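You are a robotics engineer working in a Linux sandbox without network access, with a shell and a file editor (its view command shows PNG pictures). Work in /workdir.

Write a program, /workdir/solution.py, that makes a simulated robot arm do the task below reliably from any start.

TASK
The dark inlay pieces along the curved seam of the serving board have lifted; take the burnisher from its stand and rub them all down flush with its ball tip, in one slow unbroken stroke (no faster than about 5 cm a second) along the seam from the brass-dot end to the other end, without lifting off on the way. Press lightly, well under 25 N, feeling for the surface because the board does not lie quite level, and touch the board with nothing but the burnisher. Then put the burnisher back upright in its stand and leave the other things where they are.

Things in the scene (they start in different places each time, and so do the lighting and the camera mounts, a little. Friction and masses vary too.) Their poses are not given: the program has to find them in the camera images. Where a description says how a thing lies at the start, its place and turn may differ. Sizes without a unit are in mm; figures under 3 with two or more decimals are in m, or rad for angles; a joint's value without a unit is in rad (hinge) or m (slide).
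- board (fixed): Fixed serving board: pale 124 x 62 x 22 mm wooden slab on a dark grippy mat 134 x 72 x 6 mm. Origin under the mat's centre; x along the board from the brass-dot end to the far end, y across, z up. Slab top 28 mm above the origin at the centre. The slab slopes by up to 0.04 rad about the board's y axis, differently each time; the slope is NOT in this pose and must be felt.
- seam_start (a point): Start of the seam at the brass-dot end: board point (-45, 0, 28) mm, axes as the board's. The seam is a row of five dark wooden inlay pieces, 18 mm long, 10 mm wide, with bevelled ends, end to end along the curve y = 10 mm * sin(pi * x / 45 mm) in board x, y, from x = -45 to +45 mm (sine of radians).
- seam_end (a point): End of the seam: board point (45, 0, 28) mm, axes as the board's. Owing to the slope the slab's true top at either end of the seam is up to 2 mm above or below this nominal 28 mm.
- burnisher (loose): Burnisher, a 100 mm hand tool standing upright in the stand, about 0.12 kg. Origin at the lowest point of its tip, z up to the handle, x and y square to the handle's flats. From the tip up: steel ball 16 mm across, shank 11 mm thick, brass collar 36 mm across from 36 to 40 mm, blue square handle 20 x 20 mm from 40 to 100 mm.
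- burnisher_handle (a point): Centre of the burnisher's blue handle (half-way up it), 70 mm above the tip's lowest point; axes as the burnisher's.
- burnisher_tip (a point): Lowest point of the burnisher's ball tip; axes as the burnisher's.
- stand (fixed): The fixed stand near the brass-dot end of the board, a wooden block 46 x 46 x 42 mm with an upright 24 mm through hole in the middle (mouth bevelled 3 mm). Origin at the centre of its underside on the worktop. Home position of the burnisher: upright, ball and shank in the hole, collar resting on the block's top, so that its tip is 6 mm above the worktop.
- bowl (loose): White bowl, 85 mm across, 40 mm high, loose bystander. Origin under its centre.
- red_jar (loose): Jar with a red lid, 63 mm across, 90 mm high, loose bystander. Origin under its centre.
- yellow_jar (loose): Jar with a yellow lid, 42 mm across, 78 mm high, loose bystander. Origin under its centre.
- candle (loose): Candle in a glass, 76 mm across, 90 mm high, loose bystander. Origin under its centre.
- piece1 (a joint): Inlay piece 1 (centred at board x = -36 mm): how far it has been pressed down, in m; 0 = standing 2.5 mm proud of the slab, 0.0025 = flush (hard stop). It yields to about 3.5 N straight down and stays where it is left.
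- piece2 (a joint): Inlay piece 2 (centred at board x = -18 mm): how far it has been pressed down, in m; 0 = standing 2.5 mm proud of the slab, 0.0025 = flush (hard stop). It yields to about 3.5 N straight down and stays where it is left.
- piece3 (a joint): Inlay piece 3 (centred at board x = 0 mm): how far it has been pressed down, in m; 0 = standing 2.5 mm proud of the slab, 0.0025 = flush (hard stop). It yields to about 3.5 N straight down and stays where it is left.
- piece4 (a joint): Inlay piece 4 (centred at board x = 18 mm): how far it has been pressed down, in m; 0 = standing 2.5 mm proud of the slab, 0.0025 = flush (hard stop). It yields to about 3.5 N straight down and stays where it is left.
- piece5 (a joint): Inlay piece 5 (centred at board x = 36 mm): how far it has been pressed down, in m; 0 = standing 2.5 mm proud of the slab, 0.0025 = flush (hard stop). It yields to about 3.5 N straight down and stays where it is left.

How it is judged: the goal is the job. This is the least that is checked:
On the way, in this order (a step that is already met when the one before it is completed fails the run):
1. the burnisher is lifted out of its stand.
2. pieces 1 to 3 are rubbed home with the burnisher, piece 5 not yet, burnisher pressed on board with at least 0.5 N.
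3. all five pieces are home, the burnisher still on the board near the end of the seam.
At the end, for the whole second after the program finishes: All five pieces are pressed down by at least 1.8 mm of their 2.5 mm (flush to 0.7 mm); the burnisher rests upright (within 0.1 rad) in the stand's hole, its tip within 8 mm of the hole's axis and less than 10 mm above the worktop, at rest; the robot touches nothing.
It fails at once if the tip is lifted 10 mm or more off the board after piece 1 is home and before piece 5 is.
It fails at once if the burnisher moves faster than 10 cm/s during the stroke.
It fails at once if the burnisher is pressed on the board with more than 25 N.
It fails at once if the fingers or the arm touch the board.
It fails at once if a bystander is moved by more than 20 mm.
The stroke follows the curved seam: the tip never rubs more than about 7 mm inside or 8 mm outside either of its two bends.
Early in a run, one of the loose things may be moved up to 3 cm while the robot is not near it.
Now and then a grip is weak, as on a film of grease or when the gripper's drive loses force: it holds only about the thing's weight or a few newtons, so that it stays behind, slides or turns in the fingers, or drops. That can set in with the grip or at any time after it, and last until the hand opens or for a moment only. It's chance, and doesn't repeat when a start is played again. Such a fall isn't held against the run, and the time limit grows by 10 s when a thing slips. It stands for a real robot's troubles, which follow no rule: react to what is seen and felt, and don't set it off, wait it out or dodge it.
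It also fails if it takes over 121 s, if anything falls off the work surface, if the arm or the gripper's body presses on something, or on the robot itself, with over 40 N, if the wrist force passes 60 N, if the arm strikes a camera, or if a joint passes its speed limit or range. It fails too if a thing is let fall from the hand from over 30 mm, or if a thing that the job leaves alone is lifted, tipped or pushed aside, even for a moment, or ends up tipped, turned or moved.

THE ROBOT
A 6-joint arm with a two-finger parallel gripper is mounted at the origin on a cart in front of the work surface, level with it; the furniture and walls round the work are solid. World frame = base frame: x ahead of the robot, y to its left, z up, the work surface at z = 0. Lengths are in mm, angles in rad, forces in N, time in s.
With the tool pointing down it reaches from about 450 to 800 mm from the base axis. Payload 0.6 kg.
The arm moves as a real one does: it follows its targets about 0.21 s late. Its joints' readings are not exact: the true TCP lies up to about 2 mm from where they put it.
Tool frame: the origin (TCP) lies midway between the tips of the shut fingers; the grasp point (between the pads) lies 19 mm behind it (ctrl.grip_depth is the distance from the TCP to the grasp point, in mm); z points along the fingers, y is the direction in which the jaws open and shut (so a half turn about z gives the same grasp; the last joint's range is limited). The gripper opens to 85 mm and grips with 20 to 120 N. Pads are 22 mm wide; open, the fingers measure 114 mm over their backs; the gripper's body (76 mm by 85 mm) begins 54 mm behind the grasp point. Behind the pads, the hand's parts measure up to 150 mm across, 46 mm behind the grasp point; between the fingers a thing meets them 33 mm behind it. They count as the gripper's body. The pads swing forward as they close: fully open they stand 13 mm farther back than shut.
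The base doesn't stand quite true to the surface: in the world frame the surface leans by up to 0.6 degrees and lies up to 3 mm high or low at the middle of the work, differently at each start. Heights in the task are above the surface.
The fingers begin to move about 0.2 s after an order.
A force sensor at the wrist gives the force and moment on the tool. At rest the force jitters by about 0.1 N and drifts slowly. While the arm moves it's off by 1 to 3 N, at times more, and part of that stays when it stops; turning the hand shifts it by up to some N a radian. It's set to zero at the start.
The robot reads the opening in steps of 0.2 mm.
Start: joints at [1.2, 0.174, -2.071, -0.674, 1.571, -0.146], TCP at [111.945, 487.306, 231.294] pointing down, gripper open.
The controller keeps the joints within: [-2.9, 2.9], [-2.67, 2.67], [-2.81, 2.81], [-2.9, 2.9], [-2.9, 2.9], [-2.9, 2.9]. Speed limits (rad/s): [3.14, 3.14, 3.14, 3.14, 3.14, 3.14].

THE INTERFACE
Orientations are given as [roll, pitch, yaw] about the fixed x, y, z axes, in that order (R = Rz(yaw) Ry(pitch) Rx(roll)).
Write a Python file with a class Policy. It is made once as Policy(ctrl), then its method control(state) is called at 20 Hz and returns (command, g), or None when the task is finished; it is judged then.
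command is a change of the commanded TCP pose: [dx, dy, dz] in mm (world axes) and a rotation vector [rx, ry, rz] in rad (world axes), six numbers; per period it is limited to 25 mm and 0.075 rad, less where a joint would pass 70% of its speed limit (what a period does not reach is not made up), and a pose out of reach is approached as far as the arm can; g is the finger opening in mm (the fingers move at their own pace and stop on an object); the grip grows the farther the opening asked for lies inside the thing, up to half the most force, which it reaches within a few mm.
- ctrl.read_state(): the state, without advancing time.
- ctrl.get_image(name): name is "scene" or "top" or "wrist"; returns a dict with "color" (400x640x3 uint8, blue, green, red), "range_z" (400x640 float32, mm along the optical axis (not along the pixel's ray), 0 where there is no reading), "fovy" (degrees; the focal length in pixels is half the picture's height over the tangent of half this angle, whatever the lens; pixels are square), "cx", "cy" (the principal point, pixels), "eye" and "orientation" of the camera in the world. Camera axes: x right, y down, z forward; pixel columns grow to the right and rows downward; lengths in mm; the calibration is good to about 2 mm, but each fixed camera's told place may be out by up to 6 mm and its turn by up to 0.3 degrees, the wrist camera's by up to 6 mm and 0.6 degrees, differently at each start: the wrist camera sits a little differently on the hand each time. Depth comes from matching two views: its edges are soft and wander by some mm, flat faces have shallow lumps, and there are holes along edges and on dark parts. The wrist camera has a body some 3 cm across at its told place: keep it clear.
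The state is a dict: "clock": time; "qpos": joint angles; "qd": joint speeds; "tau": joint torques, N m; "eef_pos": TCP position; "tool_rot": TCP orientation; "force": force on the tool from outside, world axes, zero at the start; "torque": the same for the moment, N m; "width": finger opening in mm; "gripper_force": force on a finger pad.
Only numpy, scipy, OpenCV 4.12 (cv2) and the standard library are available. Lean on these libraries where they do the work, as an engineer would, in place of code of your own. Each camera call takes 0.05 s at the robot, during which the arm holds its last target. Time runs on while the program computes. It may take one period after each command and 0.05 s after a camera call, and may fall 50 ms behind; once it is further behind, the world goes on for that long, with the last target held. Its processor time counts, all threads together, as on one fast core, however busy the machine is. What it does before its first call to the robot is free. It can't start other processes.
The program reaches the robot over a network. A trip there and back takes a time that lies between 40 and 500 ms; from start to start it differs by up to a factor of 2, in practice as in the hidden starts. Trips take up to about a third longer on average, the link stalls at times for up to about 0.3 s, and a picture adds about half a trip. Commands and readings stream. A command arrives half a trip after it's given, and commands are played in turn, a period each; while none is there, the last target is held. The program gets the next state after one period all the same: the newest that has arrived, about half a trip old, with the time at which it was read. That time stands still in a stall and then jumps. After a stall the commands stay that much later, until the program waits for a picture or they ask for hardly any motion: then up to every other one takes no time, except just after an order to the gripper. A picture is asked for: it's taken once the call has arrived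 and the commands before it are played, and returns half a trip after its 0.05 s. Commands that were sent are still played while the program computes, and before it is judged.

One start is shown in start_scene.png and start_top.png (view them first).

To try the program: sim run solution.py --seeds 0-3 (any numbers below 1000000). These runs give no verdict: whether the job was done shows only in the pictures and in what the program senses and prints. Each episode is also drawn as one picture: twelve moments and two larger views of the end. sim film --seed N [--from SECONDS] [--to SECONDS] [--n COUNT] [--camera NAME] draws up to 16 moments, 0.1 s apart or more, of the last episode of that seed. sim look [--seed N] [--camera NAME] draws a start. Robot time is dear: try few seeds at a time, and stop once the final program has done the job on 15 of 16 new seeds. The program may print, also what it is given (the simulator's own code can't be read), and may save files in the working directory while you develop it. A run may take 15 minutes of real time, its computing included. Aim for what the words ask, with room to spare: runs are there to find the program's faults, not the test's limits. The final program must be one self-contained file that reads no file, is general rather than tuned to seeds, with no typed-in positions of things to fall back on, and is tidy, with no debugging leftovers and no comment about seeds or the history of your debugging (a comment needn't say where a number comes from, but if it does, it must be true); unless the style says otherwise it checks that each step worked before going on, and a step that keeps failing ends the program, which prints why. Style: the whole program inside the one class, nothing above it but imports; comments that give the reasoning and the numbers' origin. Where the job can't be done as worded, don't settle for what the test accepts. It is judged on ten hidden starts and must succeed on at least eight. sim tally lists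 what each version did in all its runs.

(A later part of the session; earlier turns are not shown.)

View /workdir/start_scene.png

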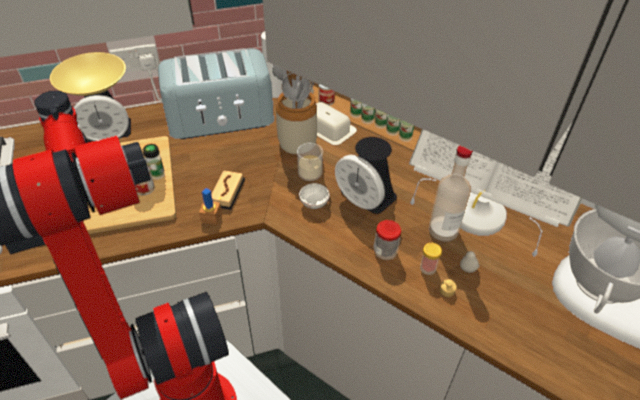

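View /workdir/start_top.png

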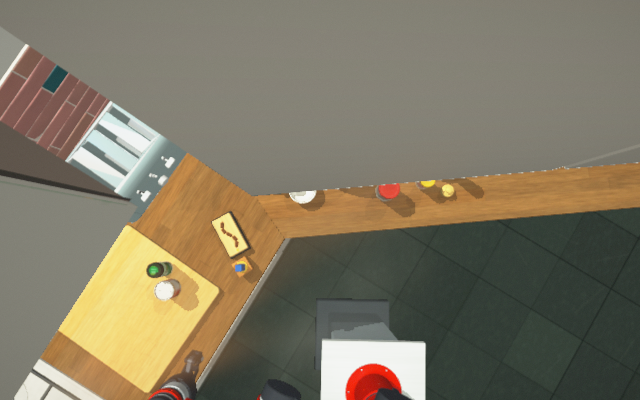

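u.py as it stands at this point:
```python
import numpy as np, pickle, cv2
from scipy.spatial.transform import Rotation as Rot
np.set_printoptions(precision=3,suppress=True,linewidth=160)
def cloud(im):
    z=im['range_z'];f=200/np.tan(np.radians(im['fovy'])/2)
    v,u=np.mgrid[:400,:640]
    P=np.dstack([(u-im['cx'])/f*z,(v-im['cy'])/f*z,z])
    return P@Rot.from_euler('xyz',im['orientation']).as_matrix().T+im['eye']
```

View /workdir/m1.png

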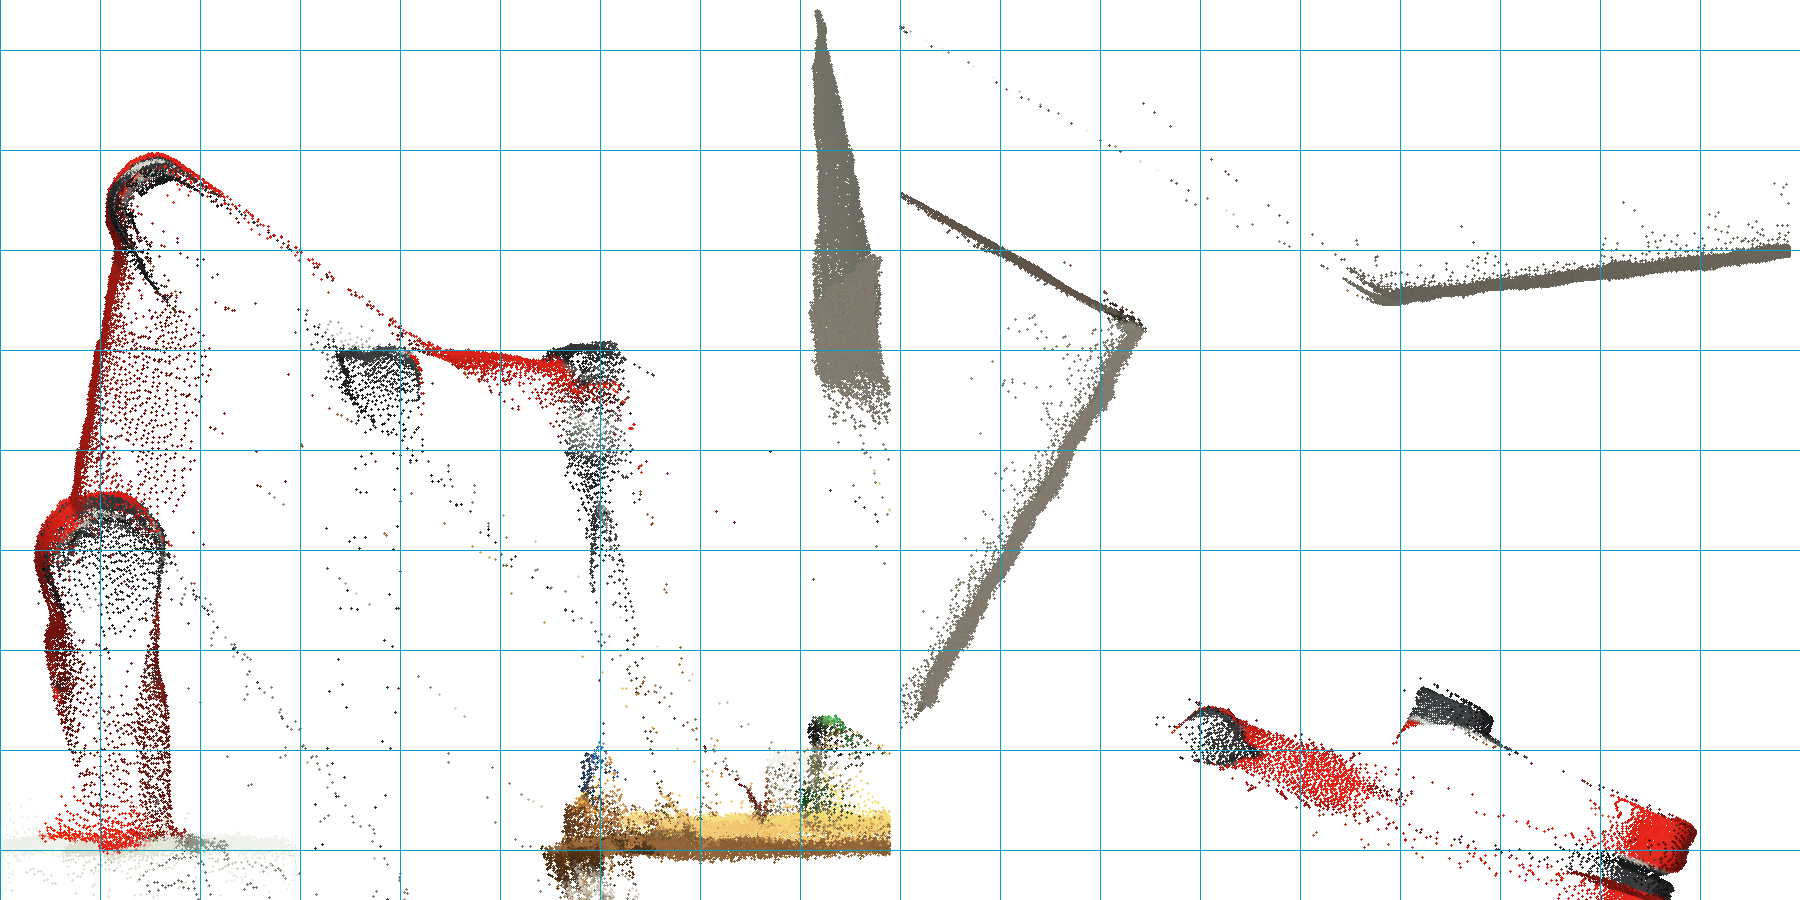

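```bash
cd /workdir; cat > p1.py <<'E'
import numpy as np, pickle, cv2
from scipy.spatial.transform import Rotation as Rot
class Policy:
    def __init__(s,ctrl): s.c=ctrl; s.gen=s.run(); s.log=[]; s.ims=[]; s.g=85
    def control(s,st):
        s.st=st
        r=next(s.gen,None)
        s.log.append((st,s.p.copy(),s.R.as_rotvec(),s.g))
        if r is None: pickle.dump((s.log,s.ims),open('d/p1.pkl','wb'))
        return r
    def step(s,p,R):
        c=np.r_[p-s.p,(R*s.R.inv()).as_rotvec()]; s.p=np.array(p);s.R=R; return c,s.g
    def move(s,p,yaw,v=150):
        R=Rot.from_euler('xyz',[np.pi,0,yaw]);p0=s.p;R0=s.R;w=(R*R0.inv()).as_rotvec()
        n=int(30*max(np.linalg.norm(p-p0)/v,np.linalg.norm(w)/1.2))+4
        for i in range(1,n+1):
            a=i/n;a=a*a*(3-2*a); yield s.step(p0+a*(p-p0),Rot.from_rotvec(a*w)*R0)
        yield from s.wait(20)
    def wait(s,n):
        for i in range(n): yield s.step(s.p,s.R)
    def snap(s): 
        im=s.c.get_image('wrist'); s.ims.append((s.c.read_state(),im))
    def run(s):
        s.p=s.st['eef_pos'].copy();s.R=Rot.from_euler('xyz',s.st['tool_rot'])
        yield from s.wait(10)
        H=np.array([368,385,145.]);B=H+[45,40,0]
        yield from s.move(H+[0,0,20],.8)
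        for dy in (0,1.57,-1.57):
            yield from s.move(B,.8+dy); s.snap()
        yield from s.move(H,.8); s.snap()
        s.g=20; yield from s.wait(30); s.snap()
        s.g=0; yield from s.wait(20); s.snap()
E
sim run p1.py --seeds 1; python3 -c "
from u import *
L,I=pickle.load(open('d/p1.pkl','rb'))
for st,p,r,g in L[::6]: print('%.2f'%st['clock'],p,st['eef_pos']-p,(Rot.from_euler('xyz',st['tool_rot'])*Rot.from_rotvec(r).inv()).as_rotvec(),st['force'],'%.2f %.1f'%(st['qpos'][5],st['width']))
cv2.imwrite('m1.png',np.vstack([np.hstack([I[i][1]['color'],I[i+1][1]['color']]) for i in (0,2,4)]))
"
```

View /workdir/m1.png

```text
seed 1: ran (25.8 s)
  peaks (forces smoothed over 0.04 s; joint_speed as a share of its limit): {'wrist_N': 0.51, 'joint_speed': 0.37}
seed 1 drawn, picture: /workdir/pics/film_2_1.png
1 run
0.00 [110.066 482.611 226.217] [0. 0. 0.] [-0. -0.  0.] [0. 0. 0.] -0.15 85.4
0.05 [110.066 482.611 226.217] [ 0.003 -0.001 -0.007] [-0.  0. -0.] [-0.009 -0.03   0.085] -0.15 85.4
0.39 [111.936 481.903 225.773] [-1.873  0.701  0.432] [-0.     0.     0.004] [-0.072 -0.01  -0.066] -0.15 85.4
0.70 [125.736 476.681 222.498] [-15.664   5.921   3.709] [-0.001  0.001  0.033] [-0.002  0.279  0.007] -0.15 85.1
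0.96 [150.369 467.359 216.651] [-40.274  15.237   9.553] [-0.002  0.001  0.085] [-0.131  0.238 -0.175] -0.15 85.1
1.27 [182.739 455.109 208.969] [-62.815  28.857  20.604] [ 0.01  -0.004  0.136] [0.085 0.637 0.728] -0.15 85.1
1.54 [219.753 441.102 200.184] [-87.692  38.657  26.643] [ 0.009 -0.004  0.189] [-0.222  0.395  0.284] -0.15 85.1
1.90 [258.314 426.509 191.032] [-94.976  41.533  28.118] [ 0.008 -0.005  0.205] [0.069 0.266 0.843] -0.15 85.1
2.06 [295.327 412.502 182.248] [-114.617   49.025   32.778] [ 0.006 -0.005  0.246] [-1.277  0.069 -0.027] -0.15 85.1
2.47 [327.698 400.252 174.565] [-96.858  42.384  28.54 ] [ 0.006 -0.006  0.209] [-0.572 -0.858 -0.103] -0.15 85.1
2.74 [352.331 390.93  168.719] [-86.865  37.873  25.335] [ 0.005 -0.006  0.187] [-1.312 -1.01   1.404] -0.15 85.1
3.10 [366.13  385.708 165.444] [-57.417  27.283  19.036] [ 0.006 -0.009  0.125] [-1.194 -0.704 -0.328] -0.14 85.1
3.36 [368. 385. 165.] [-33.102  18.041  13.314] [ 0.007 -0.01   0.074] [-2.398 -0.522 -0.337] -0.14 85.1
3.68 [368. 385. 165.] [-9.322  8.979  7.671] [ 0.008 -0.011  0.024] [-1.575 -0.538 -1.002] -0.13 85.1
3.99 [368. 385. 165.] [0.645 5.169 5.327] [ 0.009 -0.011  0.003] [-1.824 -0.506 -0.077] -0.12 85.1
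4.27 [368.505 385.449 164.775] [1.189 4.379 5.386] [ 0.009 -0.012  0.   ] [-1.54  -0.462 -0.17 ] -0.12 85.1
4.52 [386.303 401.27  156.865] [-16.477 -11.53   13.235] [ 0.009 -0.012  0.   ] [-1.535 -0.441 -0.244] -0.12 85.1
4.88 [408.847 421.309 146.846] [-38.859 -31.49   23.216] [ 0.009 -0.012 -0.   ] [-1.84  -0.687 -0.289] -0.12 85.1
5.14 [413. 425. 145.] [-34.375 -28.219  21.811] [ 0.01  -0.012 -0.001] [-1.32  -1.099  0.519] -0.12 85.1
5.49 [413. 425. 145.] [-9.148 -5.808  9.482] [ 0.008 -0.011 -0.001] [-0.849 -0.094 -0.26 ] -0.12 85.1
5.80 [413. 425. 145.] [0.798 3.601 5.279] [ 0.009 -0.011 -0.   ] [-1.347 -0.553 -0.098] -0.12 85.1
6.00 [413. 425. 145.] [1.672 4.545 5.237] [ 0.009 -0.012 -0.003] [-2.116 -0.792  0.093] -0.12 85.1
7.09 [413. 425. 145.] [1.859 4.719 5.078] [ 0.009 -0.011 -0.111] [-1.757 -0.539 -0.024] -0.12 85.1
7.40 [413. 425. 145.] [1.858 4.721 5.079] [ 0.011 -0.01  -0.341] [-1.673 -0.714 -0.023] -0.12 85.1
7.68 [413. 425. 145.] [1.848 4.734 5.081] [ 0.012 -0.008 -0.585] [-1.307 -1.452  0.306] -0.18 85.1
7.99 [413. 425. 145.] [1.41  5.077 4.958] [ 0.014 -0.005 -0.731] [-1.044 -0.104  0.977] -0.36 85.1
8.28 [413. 425. 145.] [1.383 5.042 4.819] [ 0.014 -0.001 -0.772] [-0.757  0.253  0.424] -0.62 85.1
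8.58 [413. 425. 145.] [1.354 5.028 4.7  ] [ 0.013  0.003 -0.729] [ 0.607  1.14  -0.44 ] -0.88 85.1
8.90 [413. 425. 145.] [1.336 5.003 4.591] [ 0.012  0.006 -0.482] [ 0.551  0.809 -0.925] -1.21 85.1
9.20 [413. 425. 145.] [1.326 4.986 4.537] [ 0.011  0.008 -0.214] [1.783 2.419 0.565] -1.48 85.1
9.46 [413. 425. 145.] [1.319 4.992 4.527] [ 0.011  0.009 -0.06 ] [ 1.268  2.932 -0.552] -1.63 85.1
9.77 [413. 425. 145.] [1.568 4.792 4.543] [ 0.011  0.009 -0.004] [1.446 2.869 0.383] -1.69 85.1
10.78 [413. 425. 145.] [1.867 4.681 5.06 ] [0.012 0.009 0.022] [ 1.378  2.96  -0.127] -1.70 85.1
11.06 [413. 425. 145.] [1.916 4.722 5.113] [0.012 0.008 0.129] [ 1.371  2.759 -0.07 ] -1.70 85.1
11.35 [413. 425. 145.] [1.921 4.729 5.125] [0.013 0.007 0.304] [ 1.683  3.06  -0.172] -1.69 85.1
11.68 [413. 425. 145.] [2.267 4.994 5.537] [0.014 0.004 0.464] [ 0.984  1.942 -0.259] -1.60 85.1
11.99 [413. 425. 145.] [2.211 4.958 5.452] [0.015 0.001 0.598] [ 1.912  1.193 -0.147] -1.44 85.1
12.25 [413. 425. 145.] [2.291 4.926 5.495] [ 0.016 -0.002  0.761] [1.087 1.974 0.083] -1.28 85.1
12.58 [413. 425. 145.] [2.668 4.59  5.574] [ 0.015 -0.007  0.817] [ 1.224  1.284 -0.126] -1.00 85.1
12.86 [413. 425. 145.] [2.698 4.601 5.692] [ 0.012 -0.011  0.88 ] [ 0.098  0.163 -0.295] -0.72 85.1
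13.16 [413. 425. 145.] [2.729 4.625 5.846] [ 0.008 -0.014  0.88 ] [-1.377 -0.069  0.352] -0.39 85.1
13.45 [413. 425. 145.] [2.677 4.602 5.92 ] [ 0.004 -0.016  0.851] [-2.176 -1.588  0.295] -0.05 85.1
13.75 [413. 425. 145.] [2.449 4.418 5.758] [-0.    -0.016  0.8  ] [-1.792 -0.806  0.262] 0.26 85.1
14.07 [413. 425. 145.] [2.453 4.43  5.864] [-0.004 -0.015  0.681] [-3.286  0.046  0.011] 0.59 85.1
14.38 [413. 425. 145.] [2.454 4.439 5.925] [-0.006 -0.013  0.525] [-4.677  0.606  0.582] 0.88 85.1
14.64 [413. 425. 145.] [2.46  4.444 5.965] [-0.008 -0.012  0.351] [-4.56   1.553  0.531] 1.10 85.1
14.94 [413. 425. 145.] [2.462 4.445 5.988] [-0.009 -0.011  0.158] [-5.247  1.421 -0.344] 1.30 85.1
15.29 [413. 425. 145.] [2.451 4.427 5.985] [-0.01  -0.01   0.027] [-5.084  2.394 -0.332] 1.43 85.1
15.53 [413. 425. 145.] [2.011 4.632 5.366] [-0.011 -0.009  0.003] [-4.854  2.323 -0.169] 1.45 85.1
16.62 [411.904 424.026 145.   ] [2.968 5.674 5.072] [-0.011 -0.009 -0.038] [-5.039  2.231 -0.199] 1.46 85.1
16.97 [406.831 419.516 145.   ] [ 8.046 10.175  5.073] [-0.01  -0.01  -0.215] [-4.978  2.156 -0.15 ] 1.46 85.1
17.25 [398.945 412.507 145.   ] [15.762 17.031  4.928] [-0.009 -0.011 -0.474] [-4.818  2.369 -0.172] 1.44 85.1
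17.52 [389.715 404.302 145.   ] [21.584 22.459  4.514] [-0.008 -0.013 -0.69 ] [-4.172  2.204 -0.265] 1.33 85.1
17.83 [380.607 396.207 145.   ] [23.446 24.598  4.651] [-0.004 -0.015 -0.762] [-4.444  1.833 -0.012] 1.09 85.1
18.16 [373.089 389.523 145.   ] [21.571 22.92   4.879] [ 0.001 -0.015 -0.694] [-3.856  0.585  0.035] 0.76 85.1
18.44 [368.627 385.557 145.   ] [17.992 19.704  5.078] [ 0.004 -0.014 -0.566] [-3.234  0.324  0.836] 0.47 85.1
18.75 [368. 385. 145.] [10.623 13.148  5.194] [ 0.006 -0.013 -0.312] [-2.591 -0.691  0.82 ] 0.19 85.1
19.01 [368. 385. 145.] [6.124 9.102 5.309] [ 0.007 -0.013 -0.149] [-2.283 -0.562 -0.184] 0.03 85.1
19.32 [368. 385. 145.] [2.415 5.825 5.398] [ 0.008 -0.012 -0.02 ] [-1.13  -0.777 -0.114] -0.10 85.1
19.66 [368. 385. 145.] [1.931 4.812 5.124] [ 0.009 -0.012 -0.001] [-1.708 -0.77   0.068] -0.12 85.1
20.62 [368. 385. 145.] [1.881 4.692 5.075] [ 0.009 -0.011 -0.   ] [-1.56  -0.759 -0.326] -0.12 85.1
20.98 [368. 385. 145.] [1.885 4.692 5.08 ] [ 0.009 -0.011 -0.   ] [-1.402 -0.744 -0.176] -0.12 85.1
21.26 [368. 385. 145.] [1.888 4.695 5.084] [ 0.009 -0.012 -0.   ] [-1.468 -0.73  -0.197] -0.12 52.4
21.43 [368. 385. 145.] [1.882 4.697 5.08 ] [ 0.009 -0.011 -0.   ] [-1.689 -0.656  0.041] -0.12 25.1
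21.85 [368. 385. 145.] [1.877 4.69  5.07 ] [ 0.009 -0.011 -0.   ] [-1.482 -0.692  0.013] -0.12 19.9
22.84 [368. 385. 145.] [1.88  4.693 5.076] [ 0.009 -0.011 -0.   ] [-1.483 -0.596  0.128] -0.12 19.9
23.07 [368. 385. 145.] [1.879 4.697 5.081] [ 0.009 -0.011 -0.   ] [-1.403 -0.411 -0.028] -0.12 19.9
23.43 [368. 385. 145.] [1.882 4.697 5.081] [ 0.009 -0.011 -0.   ] [-1.634 -0.597  0.125] -0.12 0.0
```

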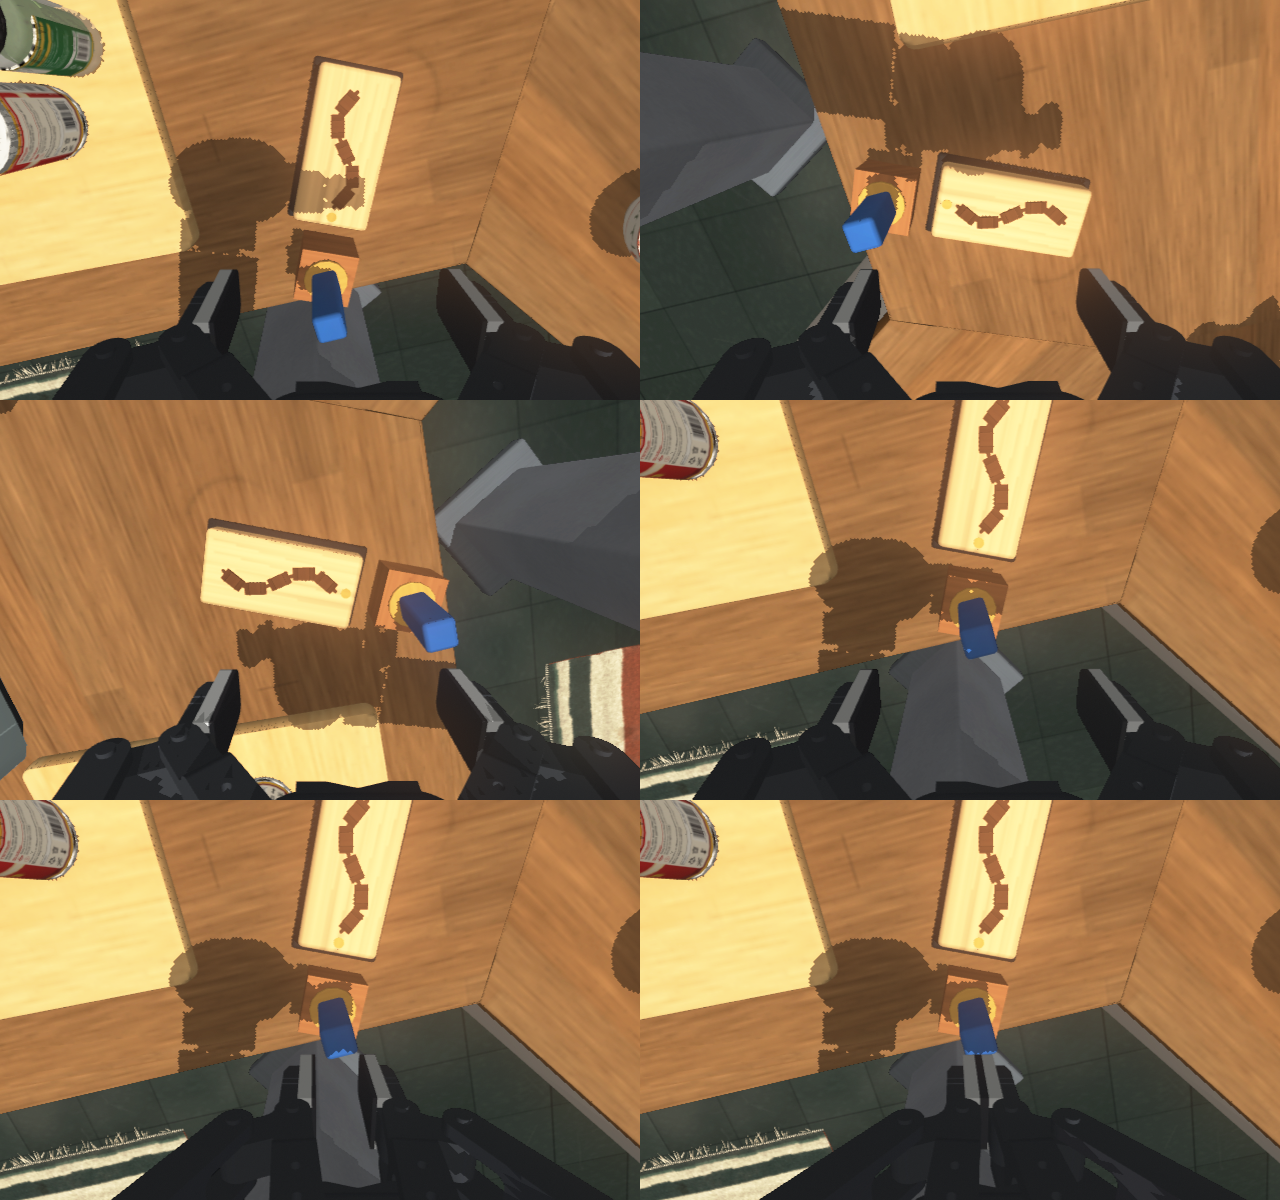

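```bash
cd /workdir; cat >> u.py <<'E'
def proj(im,P):
    f=200/np.tan(np.radians(im['fovy'])/2);Q=(P-im['eye'])@Rot.from_euler('xyz',im['orientation']).as_matrix()
    return Q[...,:2]/Q[...,2:]*f+[im['cx'],im['cy']]
def ortho(im,A,c,z,h=100,s=.5):
    y,x=np.mgrid[-h:h:s,-h:h:s];uv=proj(im,np.dstack([x+c[0],y+c[1],x*0+z])).astype('f4')
    return cv2.remap(A,uv,None,cv2.INTER_LINEAR)
E
python3 -c "
from u import *
L,I=pickle.load(open('d/p1.pkl','rb'));st,D=pickle.load(open('d/start.pkl','rb'))
rows=[]
for im in [i[1] for i in I[:3]]+[D['top']]:
    P=cloud(im);z=P[...,2];k=(abs(z)<10)&(np.linalg.norm(P[...,:2]-[410,420],axis=2)<120);z0=np.median(z[k]);print(z0,z[k].std(),np.linalg.lstsq(np.c_[P[k][:,:2]-[410,420],np.ones(k.sum())],z[k],rcond=None)[0])
    c=im['color'].astype('f4');r=c[...,1]/(c[...,2]+1)
    o=lambda A,h:ortho(im,A,(410,420),z0+h)
    cm=lambda A:cv2.applyColorMap(np.clip(A*255,0,255).astype('u1'),cv2.COLORMAP_TURBO)
    rows.append(np.hstack([o(im['color'],30),o(im['color'],44),cm((o(r,30)-.5)*2),cm((o(z.astype('f4'),29)-z0-22)/12)]))
cv2.imwrite('m1.png',np.vstack(rows))
"
```

View /workdir/m1.png

```text
3.5231002903327635 1.209985367767254 [-0.005 -0.001  3.668]
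3.519977559174947 1.2842138874688471 [ 0.    -0.003  3.72 ]
3.496075583293077 1.2989223889393635 [-0.003  0.004  3.662]
3.6979426445755053 3.7788046606893024 [-0.005  0.014  3.322]
```

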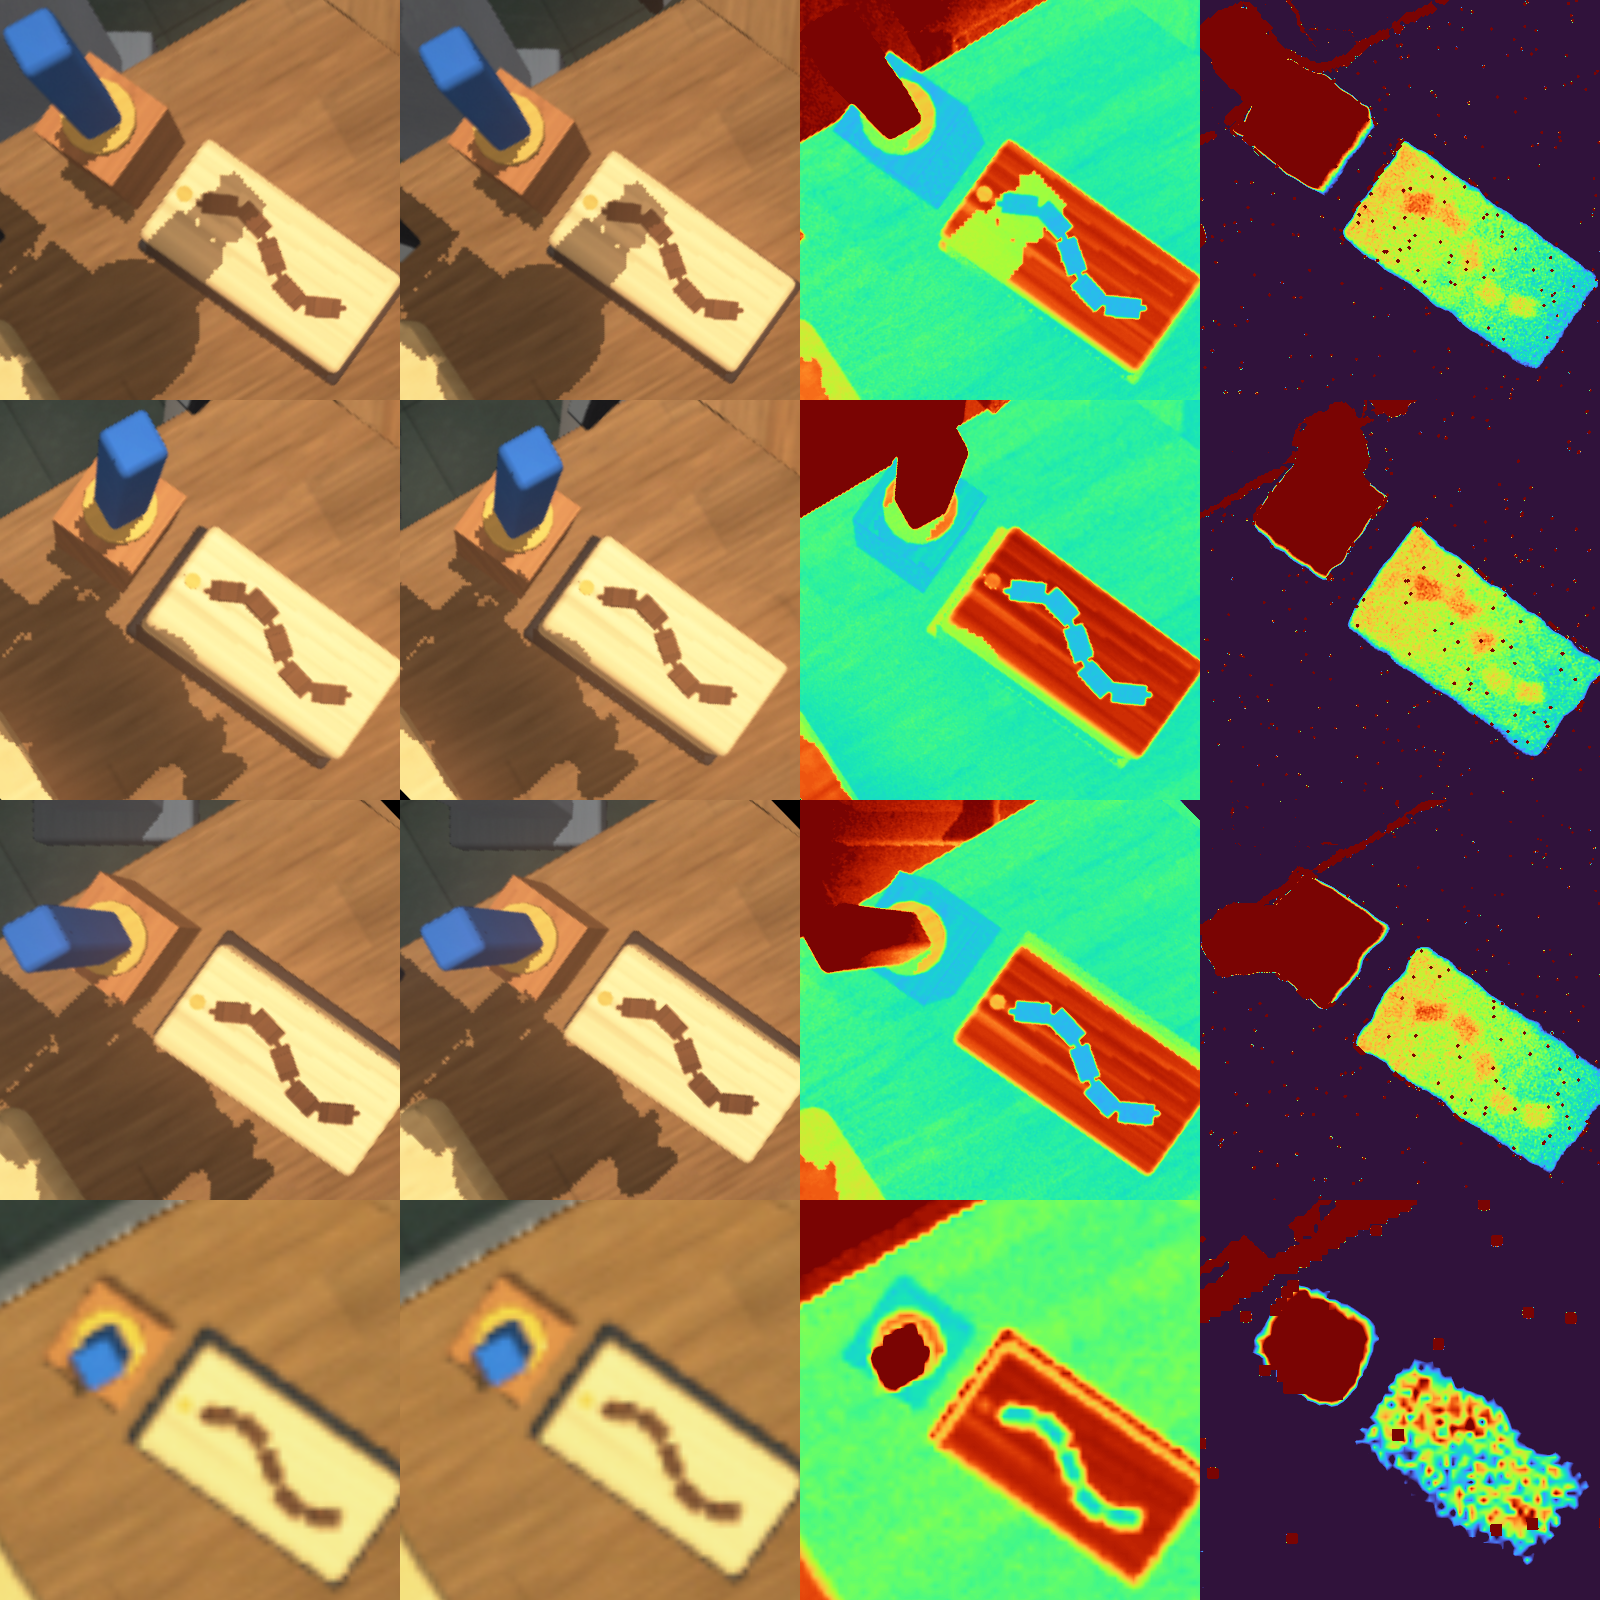

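```bash
cd /workdir; cat > solution.py <<'E'
import cv2
import numpy as np
from scipy.optimize import least_squares
from scipy.spatial import ConvexHull
from scipy.spatial.transform import Rotation as Rot


class Policy:
    DT = 0.05
    UP = np.array([0.0, 0.0, 1.0])
    VIEW_Z = 148.0

    class Failure(Exception):
        pass

    def __init__(self, ctrl):
        self.ctrl = ctrl
        self.opening = 85.0
        self.mount_error = np.zeros(3)
        self.steps = self.job()
        cv2.setNumThreads(1)

    def control(self, state):
        self.state = state
        try:
            return next(self.steps, None)
        except self.Failure as why:
            print("Stopped:", why)

    def send(self, pos, rot=None):
        rot = self.rot if rot is None else rot
        command = np.r_[pos - self.pos, (rot * self.rot.inv()).as_rotvec()]
        self.pos, self.rot = np.array(pos, float), rot
        return command, self.opening

    def hold(self, seconds):
        for _ in range(round(seconds / self.DT)):
            yield self.send(self.pos)

    @staticmethod
    def down(yaw):
        return Rot.from_euler("xyz", [np.pi, 0, yaw])

    def move(self, pos, rot=None, speed=120.0):
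        pos0, rot0 = self.pos, self.rot
        turn = np.zeros(3) if rot is None else (rot * rot0.inv()).as_rotvec()
        seconds = max(np.linalg.norm(pos - pos0) / speed, np.linalg.norm(turn) / 0.9, 0.3)
        for t in np.linspace(0, 1, int(seconds / self.DT) + 2)[1:]:
            s = t * t * (3 - 2 * t)
            yield self.send(pos0 + s * (pos - pos0), Rot.from_rotvec(s * turn) * rot0)

    def settle(self):
        yield from self.hold(0.6)
        for _ in range(50):
            if np.abs(self.state["qd"]).max() < 0.015:
                return
            yield self.send(self.pos)

    def mean_force(self):
        f = []
        for _ in range(6):
            yield self.send(self.pos)
            f.append(self.state["force"])
        return np.mean(f, axis=0)

    def picture(self, name):
        im = dict(self.ctrl.get_image(name))
        im["R"] = Rot.from_euler("xyz", im["orientation"]).as_matrix()
        im["f"] = im["color"].shape[0] / 2 / np.tan(np.radians(im["fovy"]) / 2)
        if name == "wrist":
            im["eye"] = im["eye"] - self.rot.apply(self.mount_error)
        return im

    @staticmethod
    def project(im, points):
        q = (points - im["eye"]) @ im["R"]
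        return q[..., :2] / q[..., 2:] * im["f"] + [im["cx"], im["cy"]]

    @staticmethod
    def cloud(im, mask=True):
        v, u = np.nonzero(mask & (im["range_z"] > 0))
        rays = np.c_[(u - im["cx"]) / im["f"], (v - im["cy"]) / im["f"], np.ones(len(u))]
        return rays * im["range_z"][v, u, None] @ im["R"].T + im["eye"]

    @staticmethod
    def seam_y(x):
        return 10 * np.sin(np.pi * x / 45)

    @staticmethod
    def on_board(board, x, y):
        cx, cy, z, yaw, slope = board
        c, s = np.cos(yaw), np.sin(yaw)
        return np.stack([cx + c * x - s * y, cy + s * x + c * y, z + slope * x], axis=-1)

    def paleness(self, im, points):
        uv = self.project(im, points).astype(np.float32)
        bgr = cv2.remap(im["color"], uv, None, cv2.INTER_LINEAR).astype(np.float32)
        return np.minimum(bgr[..., 1] / (bgr[..., 2] + 1), 1)

    def inlay(self, x, y):
        steep = np.hypot(1, np.pi / 4.5 * np.cos(np.pi * x / 45))
        ends = (np.abs(x) - 45) - 0.7 * np.sign(x) * y < -2
        return (np.abs(y - self.seam_y(x)) < 4.5 * steep) & ends

    @staticmethod
    def blue(im):
        b, g, r = cv2.split(im["color"].astype(np.float32))
        return (b > 1.5 * r + 8) & (b > 1.15 * g + 4)

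    def rough_handle(self, im):
        count, labels, stats, _ = cv2.connectedComponentsWithStats(self.blue(im).astype(np.uint8))
        for i in 1 + np.argsort(-stats[1:, cv2.CC_STAT_AREA])[:8]:
            p = self.cloud(im, labels == i)
            if len(p) >= 8:
                c = np.median(p, axis=0)
                if 35 < c[2] < 125 and 350 < np.hypot(*c[:2]) < 850:
                    return c
        raise self.Failure("no blue handle in sight")

    def rough_board(self, im, handle):
        y, x = np.mgrid[-220:221:2, -220:221:2]
        plan = self.paleness(im, self.on_board([*handle[:2], 29, 0, 0], x, y))
        ty, tx = np.mgrid[-64:65:2, -64:65:2]
        best = (-1,)
        for yaw in np.radians(np.arange(0, 180, 5)):
            bx, by = tx * np.cos(yaw) + ty * np.sin(yaw), ty * np.cos(yaw) - tx * np.sin(yaw)
            slab = ((np.abs(bx) < 58) & (np.abs(by) < 27)).astype(np.float32)
            pattern = cv2.GaussianBlur(1 - self.inlay(bx, by).astype(np.float32), (0, 0), 1)
            score = cv2.matchTemplate(plan, pattern, cv2.TM_CCOEFF_NORMED, mask=slab)
            score[~(np.abs(score) < 1)] = 0
            _, top, _, (u, v) = cv2.minMaxLoc(score)
            best = max(best, (top, x[v + 32, u + 32], y[v + 32, u + 32], yaw))
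        score, dx, dy, yaw = best
        print("rough", best)
        if score < 0.6:
            raise self.Failure("no seam in sight")
        if dx * np.cos(yaw) + dy * np.sin(yaw) < 0:
            yaw -= np.pi
        return np.array([handle[0] + dx, handle[1] + dy, 28, yaw, 0])

    def fit_board(self, im, board):
        board = board.copy()
        points = self.cloud(im)
        y, x = np.mgrid[-30:31, -60:61].astype(float)
        pattern = 1 - self.inlay(x, y).astype(np.float32)
        for blur in (21, 9, 3):
            bx, by, _ = Rot.from_euler("z", -board[3]).apply(points - board[:3]).T
            bare = (np.abs(bx) < 52) & (np.abs(by) < 24) & (np.abs(by - self.seam_y(bx)) > 9)
            if bare.sum() < 500:
                raise self.Failure("no depth on the slab")
            board[[2, 4]] = np.linalg.lstsq(np.c_[np.ones(bare.sum()), bx[bare], by[bare]], points[bare, 2], rcond=None)[0][:2]
            plan = self.paleness(im, self.on_board(board, x, y) + 1.5 * self.UP)
            dark = np.percentile(plan[15:-15, 15:-15], 8)
            plan = np.clip((plan - dark) / 0.15, 0, 1).astype(np.float32)
            try:
                score, warp = cv2.findTransformECC(pattern, plan, np.eye(2, 3, dtype=np.float32), cv2.MOTION_EUCLIDEAN, (3, 40, 1e-5), None, blur)
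            except cv2.error:
                raise self.Failure("the seam does not match")
            board[:3] = self.on_board(board, *(warp @ [60, 30, 1] - [60, 30]))
            board[3] += np.arctan2(warp[1, 0], warp[0, 0])
        print("board", board, score)
        if score < 0.7:
            raise self.Failure("the seam does not match")
        return board

    def fit_handle(self, im, near, z):
        mask = self.blue(im).astype(np.uint8)
        contours, _ = cv2.findContours(mask, cv2.RETR_EXTERNAL, cv2.CHAIN_APPROX_NONE)
        outline = max(contours, key=cv2.contourArea)[:, 0]
        box = np.array([[a, b, c] for a in (-9.5, 9.5) for b in (-9.5, 9.5) for c in (-30, 29.5)])

        def misfit(p):
            corners = Rot.from_euler("z", p[2]).apply(box) + [p[0], p[1], z]
            edges = ConvexHull(self.project(im, corners)).equations
            return (outline @ edges[:, :2].T + edges[:, 2]).max(axis=1)

        fit = min((least_squares(misfit, [*near[:2], yaw], loss="soft_l1", x_scale=[1, 1, 0.1], max_nfev=30) for yaw in (0, 0.52, 1.05)), key=lambda f: f.cost)
        print("handle", fit.x, np.abs(fit.fun).mean())
        return fit.x

    def job(self):
        self.pos, self.rot = np.array(self.state["eef_pos"]), Rot.from_euler("xyz", self.state["tool_rot"])
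        im = self.picture("top")
        handle = self.rough_handle(im)
        board = self.rough_board(im, handle)
        centre = np.r_[(handle[:2] + board[:2]) / 2, self.VIEW_Z]
        yaw = board[3]
        yield from self.move(centre + 8 * self.UP, self.down(yaw + np.pi / 2))
        yield from self.settle()
        yield from self.hold(0.3)
        self.pos, self.rot = np.array(self.state["eef_pos"]), Rot.from_euler("xyz", self.state["tool_rot"])
        views = [self.picture("wrist")]
        yield from self.move(centre, self.down(yaw - np.pi / 2 + 0.05))
        yield from self.settle()
        views.append(self.picture("wrist"))
        a, b = (self.fit_board(im, board) for im in views)
        board = (a + b) / 2
        self.mount_error = self.rot.inv().apply(np.r_[(b - a)[:2] / 2, 0])
        print("mount", self.mount_error)
        table = board[2] - 28
        h = np.array([self.fit_handle(im, handle, table + 76) for im in views])
        flats = np.angle(np.exp(4j * (h[:, 2] - board[3])).sum()) / 4
        grasp = np.r_[h[:, :2].mean(axis=0), table + 6 + 56]
        grasp_rot = self.down(board[3] - np.pi / 2 + flats)
        self.opening = 50
        yield from self.move(np.r_[grasp[:2], 135], grasp_rot)
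        yield from self.settle()
        self.fit_handle(self.picture("wrist"), handle, table + 76)
        yield from self.move(grasp, speed=60)
        yield from self.settle()
        self.picture("wrist")
        self.opening = 10
        yield from self.hold(1.5)
        self.picture("wrist")
        yield from self.move(grasp + 46 * self.UP, speed=50)
        yield from self.settle()
        self.picture("wrist")
        start = self.on_board(board, -44, self.seam_y(-44)) + 56 * self.UP
        yield from self.move(np.r_[start[:2], self.pos[2]], self.down(board[3] - np.pi / 2), speed=50)
        yield from self.move(start + 6 * self.UP, speed=30)
        yield from self.settle()
        self.picture("wrist")
        zero = yield from self.mean_force()
        print("touch", self.state["clock"], start)
        while self.state["force"][2] - zero[2] < 5 and self.pos[2] > start[2] - 5:
            yield self.send(self.pos - 1.0 * self.DT * self.UP)
        yield from self.hold(1.5)
        dz = self.pos[2] - start[2]
        print("stroke", self.state["clock"], dz)
        for x in np.arange(-44, 45, 4 * self.DT):
            f = self.state["force"][2] - zero[2]
            dz += np.clip(0.05 * (f - 8), -1, 2) * self.DT
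            yield self.send(self.on_board(board, x, self.seam_y(x)) + (56 + dz) * self.UP)
        yield from self.hold(0.6)
        print("end", self.state["clock"], dz)
        yield from self.move(np.r_[self.pos[:2], grasp[2] + 46], speed=30)
        yield from self.move(grasp + 46 * self.UP, grasp_rot, speed=60)
        yield from self.settle()
        self.picture("wrist")
        yield from self.move(grasp + 1 * self.UP, speed=20)
        yield from self.settle()
        self.opening = 50
        yield from self.hold(1)
        yield from self.move(np.r_[grasp[:2], 140])
        self.opening = 85
        yield from self.move(centre, self.down(board[3] - np.pi / 2))
        yield from self.settle()
        self.picture("wrist")
E
cat > harness.txt <<'E'


import pickle as _pk
np.set_printoptions(precision=3, suppress=True, linewidth=170)
_Base = Policy
class _Ctrl:
    def __init__(s, c): s.c = c; s.ims = []; s.grip_depth = c.grip_depth
    def read_state(s): return s.c.read_state()
    def get_image(s, n):
        im = s.c.get_image(n); s.ims.append((n, s.c.read_state(), im, s.p.pos.copy(), s.p.rot.as_rotvec(), s.p.mount_error.copy())); return im
class Policy(_Base):
    def __init__(s, c):
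        super().__init__(_Ctrl(c)); s.ctrl.p = s; s._log = []
    def control(s, st):
        r = None
        try:
            r = super().control(st)
            s._log.append((st, s.pos.copy(), s.rot.as_rotvec(), s.opening))
        finally:
            if r is None:
                n = 'd/r%d.pkl' % (s.ctrl.ims[0][2]['eye'][0] * 1000 % 10000); print('saved', n)
                _pk.dump((s._log, s.ctrl.ims), open(n, 'wb'))
        return r
E
python3 -c "
from u import *
import time
from solution import Policy
L,I=pickle.load(open('d/p1.pkl','rb'));st,D=pickle.load(open('d/start.pkl','rb'))
class C:
    def get_image(s,n): return s.im
c=C();p=Policy(c);p.rot=Rot.identity()
for n in ('scene','top'):
    t=time.time();c.im=D[n];im=p.picture(n);h=p.rough_handle(im);b=p.rough_board(im,h);print(h,b,time.time()-t)
for i in I[:3]:
    t=time.time();c.im=i[1];im=p.picture('wrist');B=p.fit_board(im,b);p.fit_handle(im,h,B[2]+48);print(time.time()-t)
"
```

```text
rough (0.7755351662635803, np.int64(84), np.int64(68), np.float64(0.6108652381980153))
[368.045 381.618  74.108] [452.045 449.618  28.      0.611   0.   ] 0.22908973693847656
rough (0.9633785486221313, np.int64(78), np.int64(68), np.float64(0.6108652381980153))
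[367.962 386.969  89.669] [445.962 454.969  28.      0.611   0.   ] 0.2181103229522705
Traceback (most recent call last):
  File "/workdir/solution.py", line 156, in fit_board
    score, warp = cv2.findTransformECC(pattern, plan, np.eye(2, 3, dtype=np.float32), cv2.MOTION_EUCLIDEAN, (3, 40, 1e-5), None, blur)
                  ~~~~~~~~~~~~~~~~~~~~^^^^^^^^^^^^^^^^^^^^^^^^^^^^^^^^^^^^^^^^^^^^^^^^^^^^^^^^^^^^^^^^^^^^^^^^^^^^^^^^^^^^^^^^^^^^^^^^
cv2.error: OpenCV(4.12.0) /io/opencv/modules/video/src/ecc.cpp:574: error: (-7:Iterations do not converge) NaN encountered. in function 'findTransformECC'


During handling of the above exception, another exception occurred:

Traceback (most recent call last):
  File "<string>", line 12, in <module>
    t=time.time();c.im=i[1];im=p.picture('wrist');B=p.fit_board(im,b);p.fit_handle(im,h,B[2]+48);print(time.time()-t)
                                                    ~~~~~~~~~~~^^^^^^
  File "/workdir/solution.py", line 158, in fit_board
    raise self.Failure("the seam does not match")
solution.Policy.Failure: the seam does not match
```

```bash
cd /workdir; python3 - <<'E'
s=open('solution.py').read()
a=s.index("    def rough_board");b=s.index("    def fit_handle")
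s=s[:a]+'''    def match_seam(self, im, board, reach, step, turns):
        y, x = np.mgrid[-24:24.1:step, -56:56.1:step]
        pattern = cv2.GaussianBlur(1 - self.inlay(x, y).astype(np.float32), (0, 0), 1)
        y, x = np.mgrid[-24 - reach:24.1 + reach:step, -56 - reach:56.1 + reach:step]
        best_score, best = 0.6, None
        for turn in np.radians(turns):
            trial = board + [0, 0, 0, turn, 0]
            plan = self.paleness(im, self.on_board(trial, x, y) + 1.5 * self.UP)
            _, score, _, (u, v) = cv2.minMaxLoc(cv2.matchTemplate(plan, pattern, cv2.TM_CCOEFF_NORMED))
            if score > best_score:
                trial[:3] = self.on_board(trial, u * step - reach, v * step - reach)
                best_score, best = score, trial
        print("seam", best, best_score)
        if best is None:
            raise self.Failure("no seam in sight")
        return best

    def rough_board(self, im, handle):
        board = self.match_seam(im, np.r_[handle[:2], 28, 0, 0], 150, 2, np.arange(0, 180, 5))
        if (board[:2] - handle[:2]) @ [np.cos(board[3]), np.sin(board[3])] < 0:
            board[3] -= np.pi
        return board

    def fit_board(self, im, board):
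        board = self.match_seam(im, board, 30, 1, np.arange(-8, 9, 2))
        points = self.cloud(im)
        x, y, _ = Rot.from_euler("z", -board[3]).apply(points - board[:3]).T
        bare = (np.abs(x) < 54) & (np.abs(y) < 24) & (np.abs(y - self.seam_y(x)) > 10)
        if bare.sum() < 500:
            raise self.Failure("no depth on the slab")
        board[[2, 4]] = np.linalg.lstsq(np.c_[np.ones(bare.sum()), x[bare], y[bare]], points[bare, 2], rcond=None)[0][:2]
        return self.match_seam(im, board, 5, 0.5, np.arange(-2, 2.1, 0.5))

'''+s[b:]
open('solution.py','w').write(s)
E
python3 -c "
from u import *
import time
from solution import Policy
L,I=pickle.load(open('d/p1.pkl','rb'));st,D=pickle.load(open('d/start.pkl','rb'))
class C:
    def get_image(s,n): return s.im
c=C();p=Policy(c);p.rot=Rot.identity()
for n in ('scene','top'):
    t=time.time();c.im=D[n];im=p.picture(n);h=p.rough_handle(im);b=p.rough_board(im,h);print(h,b,time.time()-t)
for i in I[:3]:
    t=time.time();c.im=i[1];im=p.picture('wrist');B=p.fit_board(im,b);p.fit_handle(im,h,B[2]+48);print(time.time()-t)
"
```

```text
seam [451.434 447.332  28.      0.611   0.   ] 0.7990912795066833
[368.045 381.618  74.108] [451.434 447.332  28.      0.611   0.   ] 0.06708431243896484
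seam [445.78  453.665  28.      0.611   0.   ] 0.9680130481719971
[367.962 386.969  89.669] [445.78  453.665  28.      0.611   0.   ] 0.05950498580932617
seam [445.594 447.265  28.      0.646   0.   ] 0.762653112411499
seam None 0.6
Traceback (most recent call last):
  File "<string>", line 12, in <module>
    t=time.time();c.im=i[1];im=p.picture('wrist');B=p.fit_board(im,b);p.fit_handle(im,h,B[2]+48);print(time.time()-t)
                                                    ~~~~~~~~~~~^^^^^^
  File "/workdir/solution.py", line 151, in fit_board
    return self.match_seam(im, board, 5, 0.5, np.arange(-2, 2.1, 0.5))
           ~~~~~~~~~~~~~~~^^^^^^^^^^^^^^^^^^^^^^^^^^^^^^^^^^^^^^^^^^^^
  File "/workdir/solution.py", line 134, in match_seam
    raise self.Failure("no seam in sight")
solution.Policy.Failure: no seam in sight
```

```bash
cd /workdir; python3 - <<'E'
s=open('solution.py').read()
s=s.replace("astype(np.float32), (0, 0), 1)","astype(np.float32), (0, 0), 1.5 / step)")
s=s.replace("""+ 1.5 * self.UP)
            _, score""","""+ 1.5 * self.UP)
            plan = np.minimum(plan, np.percentile(plan[plan > 0.3], 2) + 0.2)
            plan = cv2.GaussianBlur(plan.astype(np.float32), (0, 0), 1 / step)
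            _, score""")
open('solution.py','w').write(s)
E
cat > t1.py <<'E'
from u import *
import time
from solution import Policy
L,I=pickle.load(open('d/p1.pkl','rb'));st,D=pickle.load(open('d/start.pkl','rb'))
class C:
    def get_image(s,n): return s.im
c=C();p=Policy(c);p.rot=Rot.identity()
for n in ('scene','top'):
    t=time.time();c.im=D[n];im=p.picture(n);h=p.rough_handle(im);b=p.rough_board(im,h);print(h,b,time.time()-t)
for i in I[:3]:
    t=time.time();c.im=i[1];im=p.picture('wrist');B=p.fit_board(im,b);p.fit_handle(im,h,B[2]+48);print(time.time()-t)
E
python3 t1.py
```

```text
seam [451.925 450.117  28.      0.611   0.   ] 0.9437208771705627
[368.045 381.618  74.108] [451.925 450.117  28.      0.611   0.   ] 0.08278703689575195
seam [445.78  453.665  28.      0.611   0.   ] 0.9655554294586182
[367.962 386.969  89.669] [445.78  453.665  28.      0.611   0.   ] 0.07263708114624023
seam [445.594 447.265  28.      0.646   0.   ] 0.87862628698349
seam None 0.6
Traceback (most recent call last):
  File "/workdir/t1.py", line 11, in <module>
    t=time.time();c.im=i[1];im=p.picture('wrist');B=p.fit_board(im,b);p.fit_handle(im,h,B[2]+48);print(time.time()-t)
                                                    ~~~~~~~~~~~^^^^^^
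  File "/workdir/solution.py", line 153, in fit_board
    return self.match_seam(im, board, 5, 0.5, np.arange(-2, 2.1, 0.5))
           ~~~~~~~~~~~~~~~^^^^^^^^^^^^^^^^^^^^^^^^^^^^^^^^^^^^^^^^^^^^
  File "/workdir/solution.py", line 136, in match_seam
    raise self.Failure("no seam in sight")
solution.Policy.Failure: no seam in sight
```

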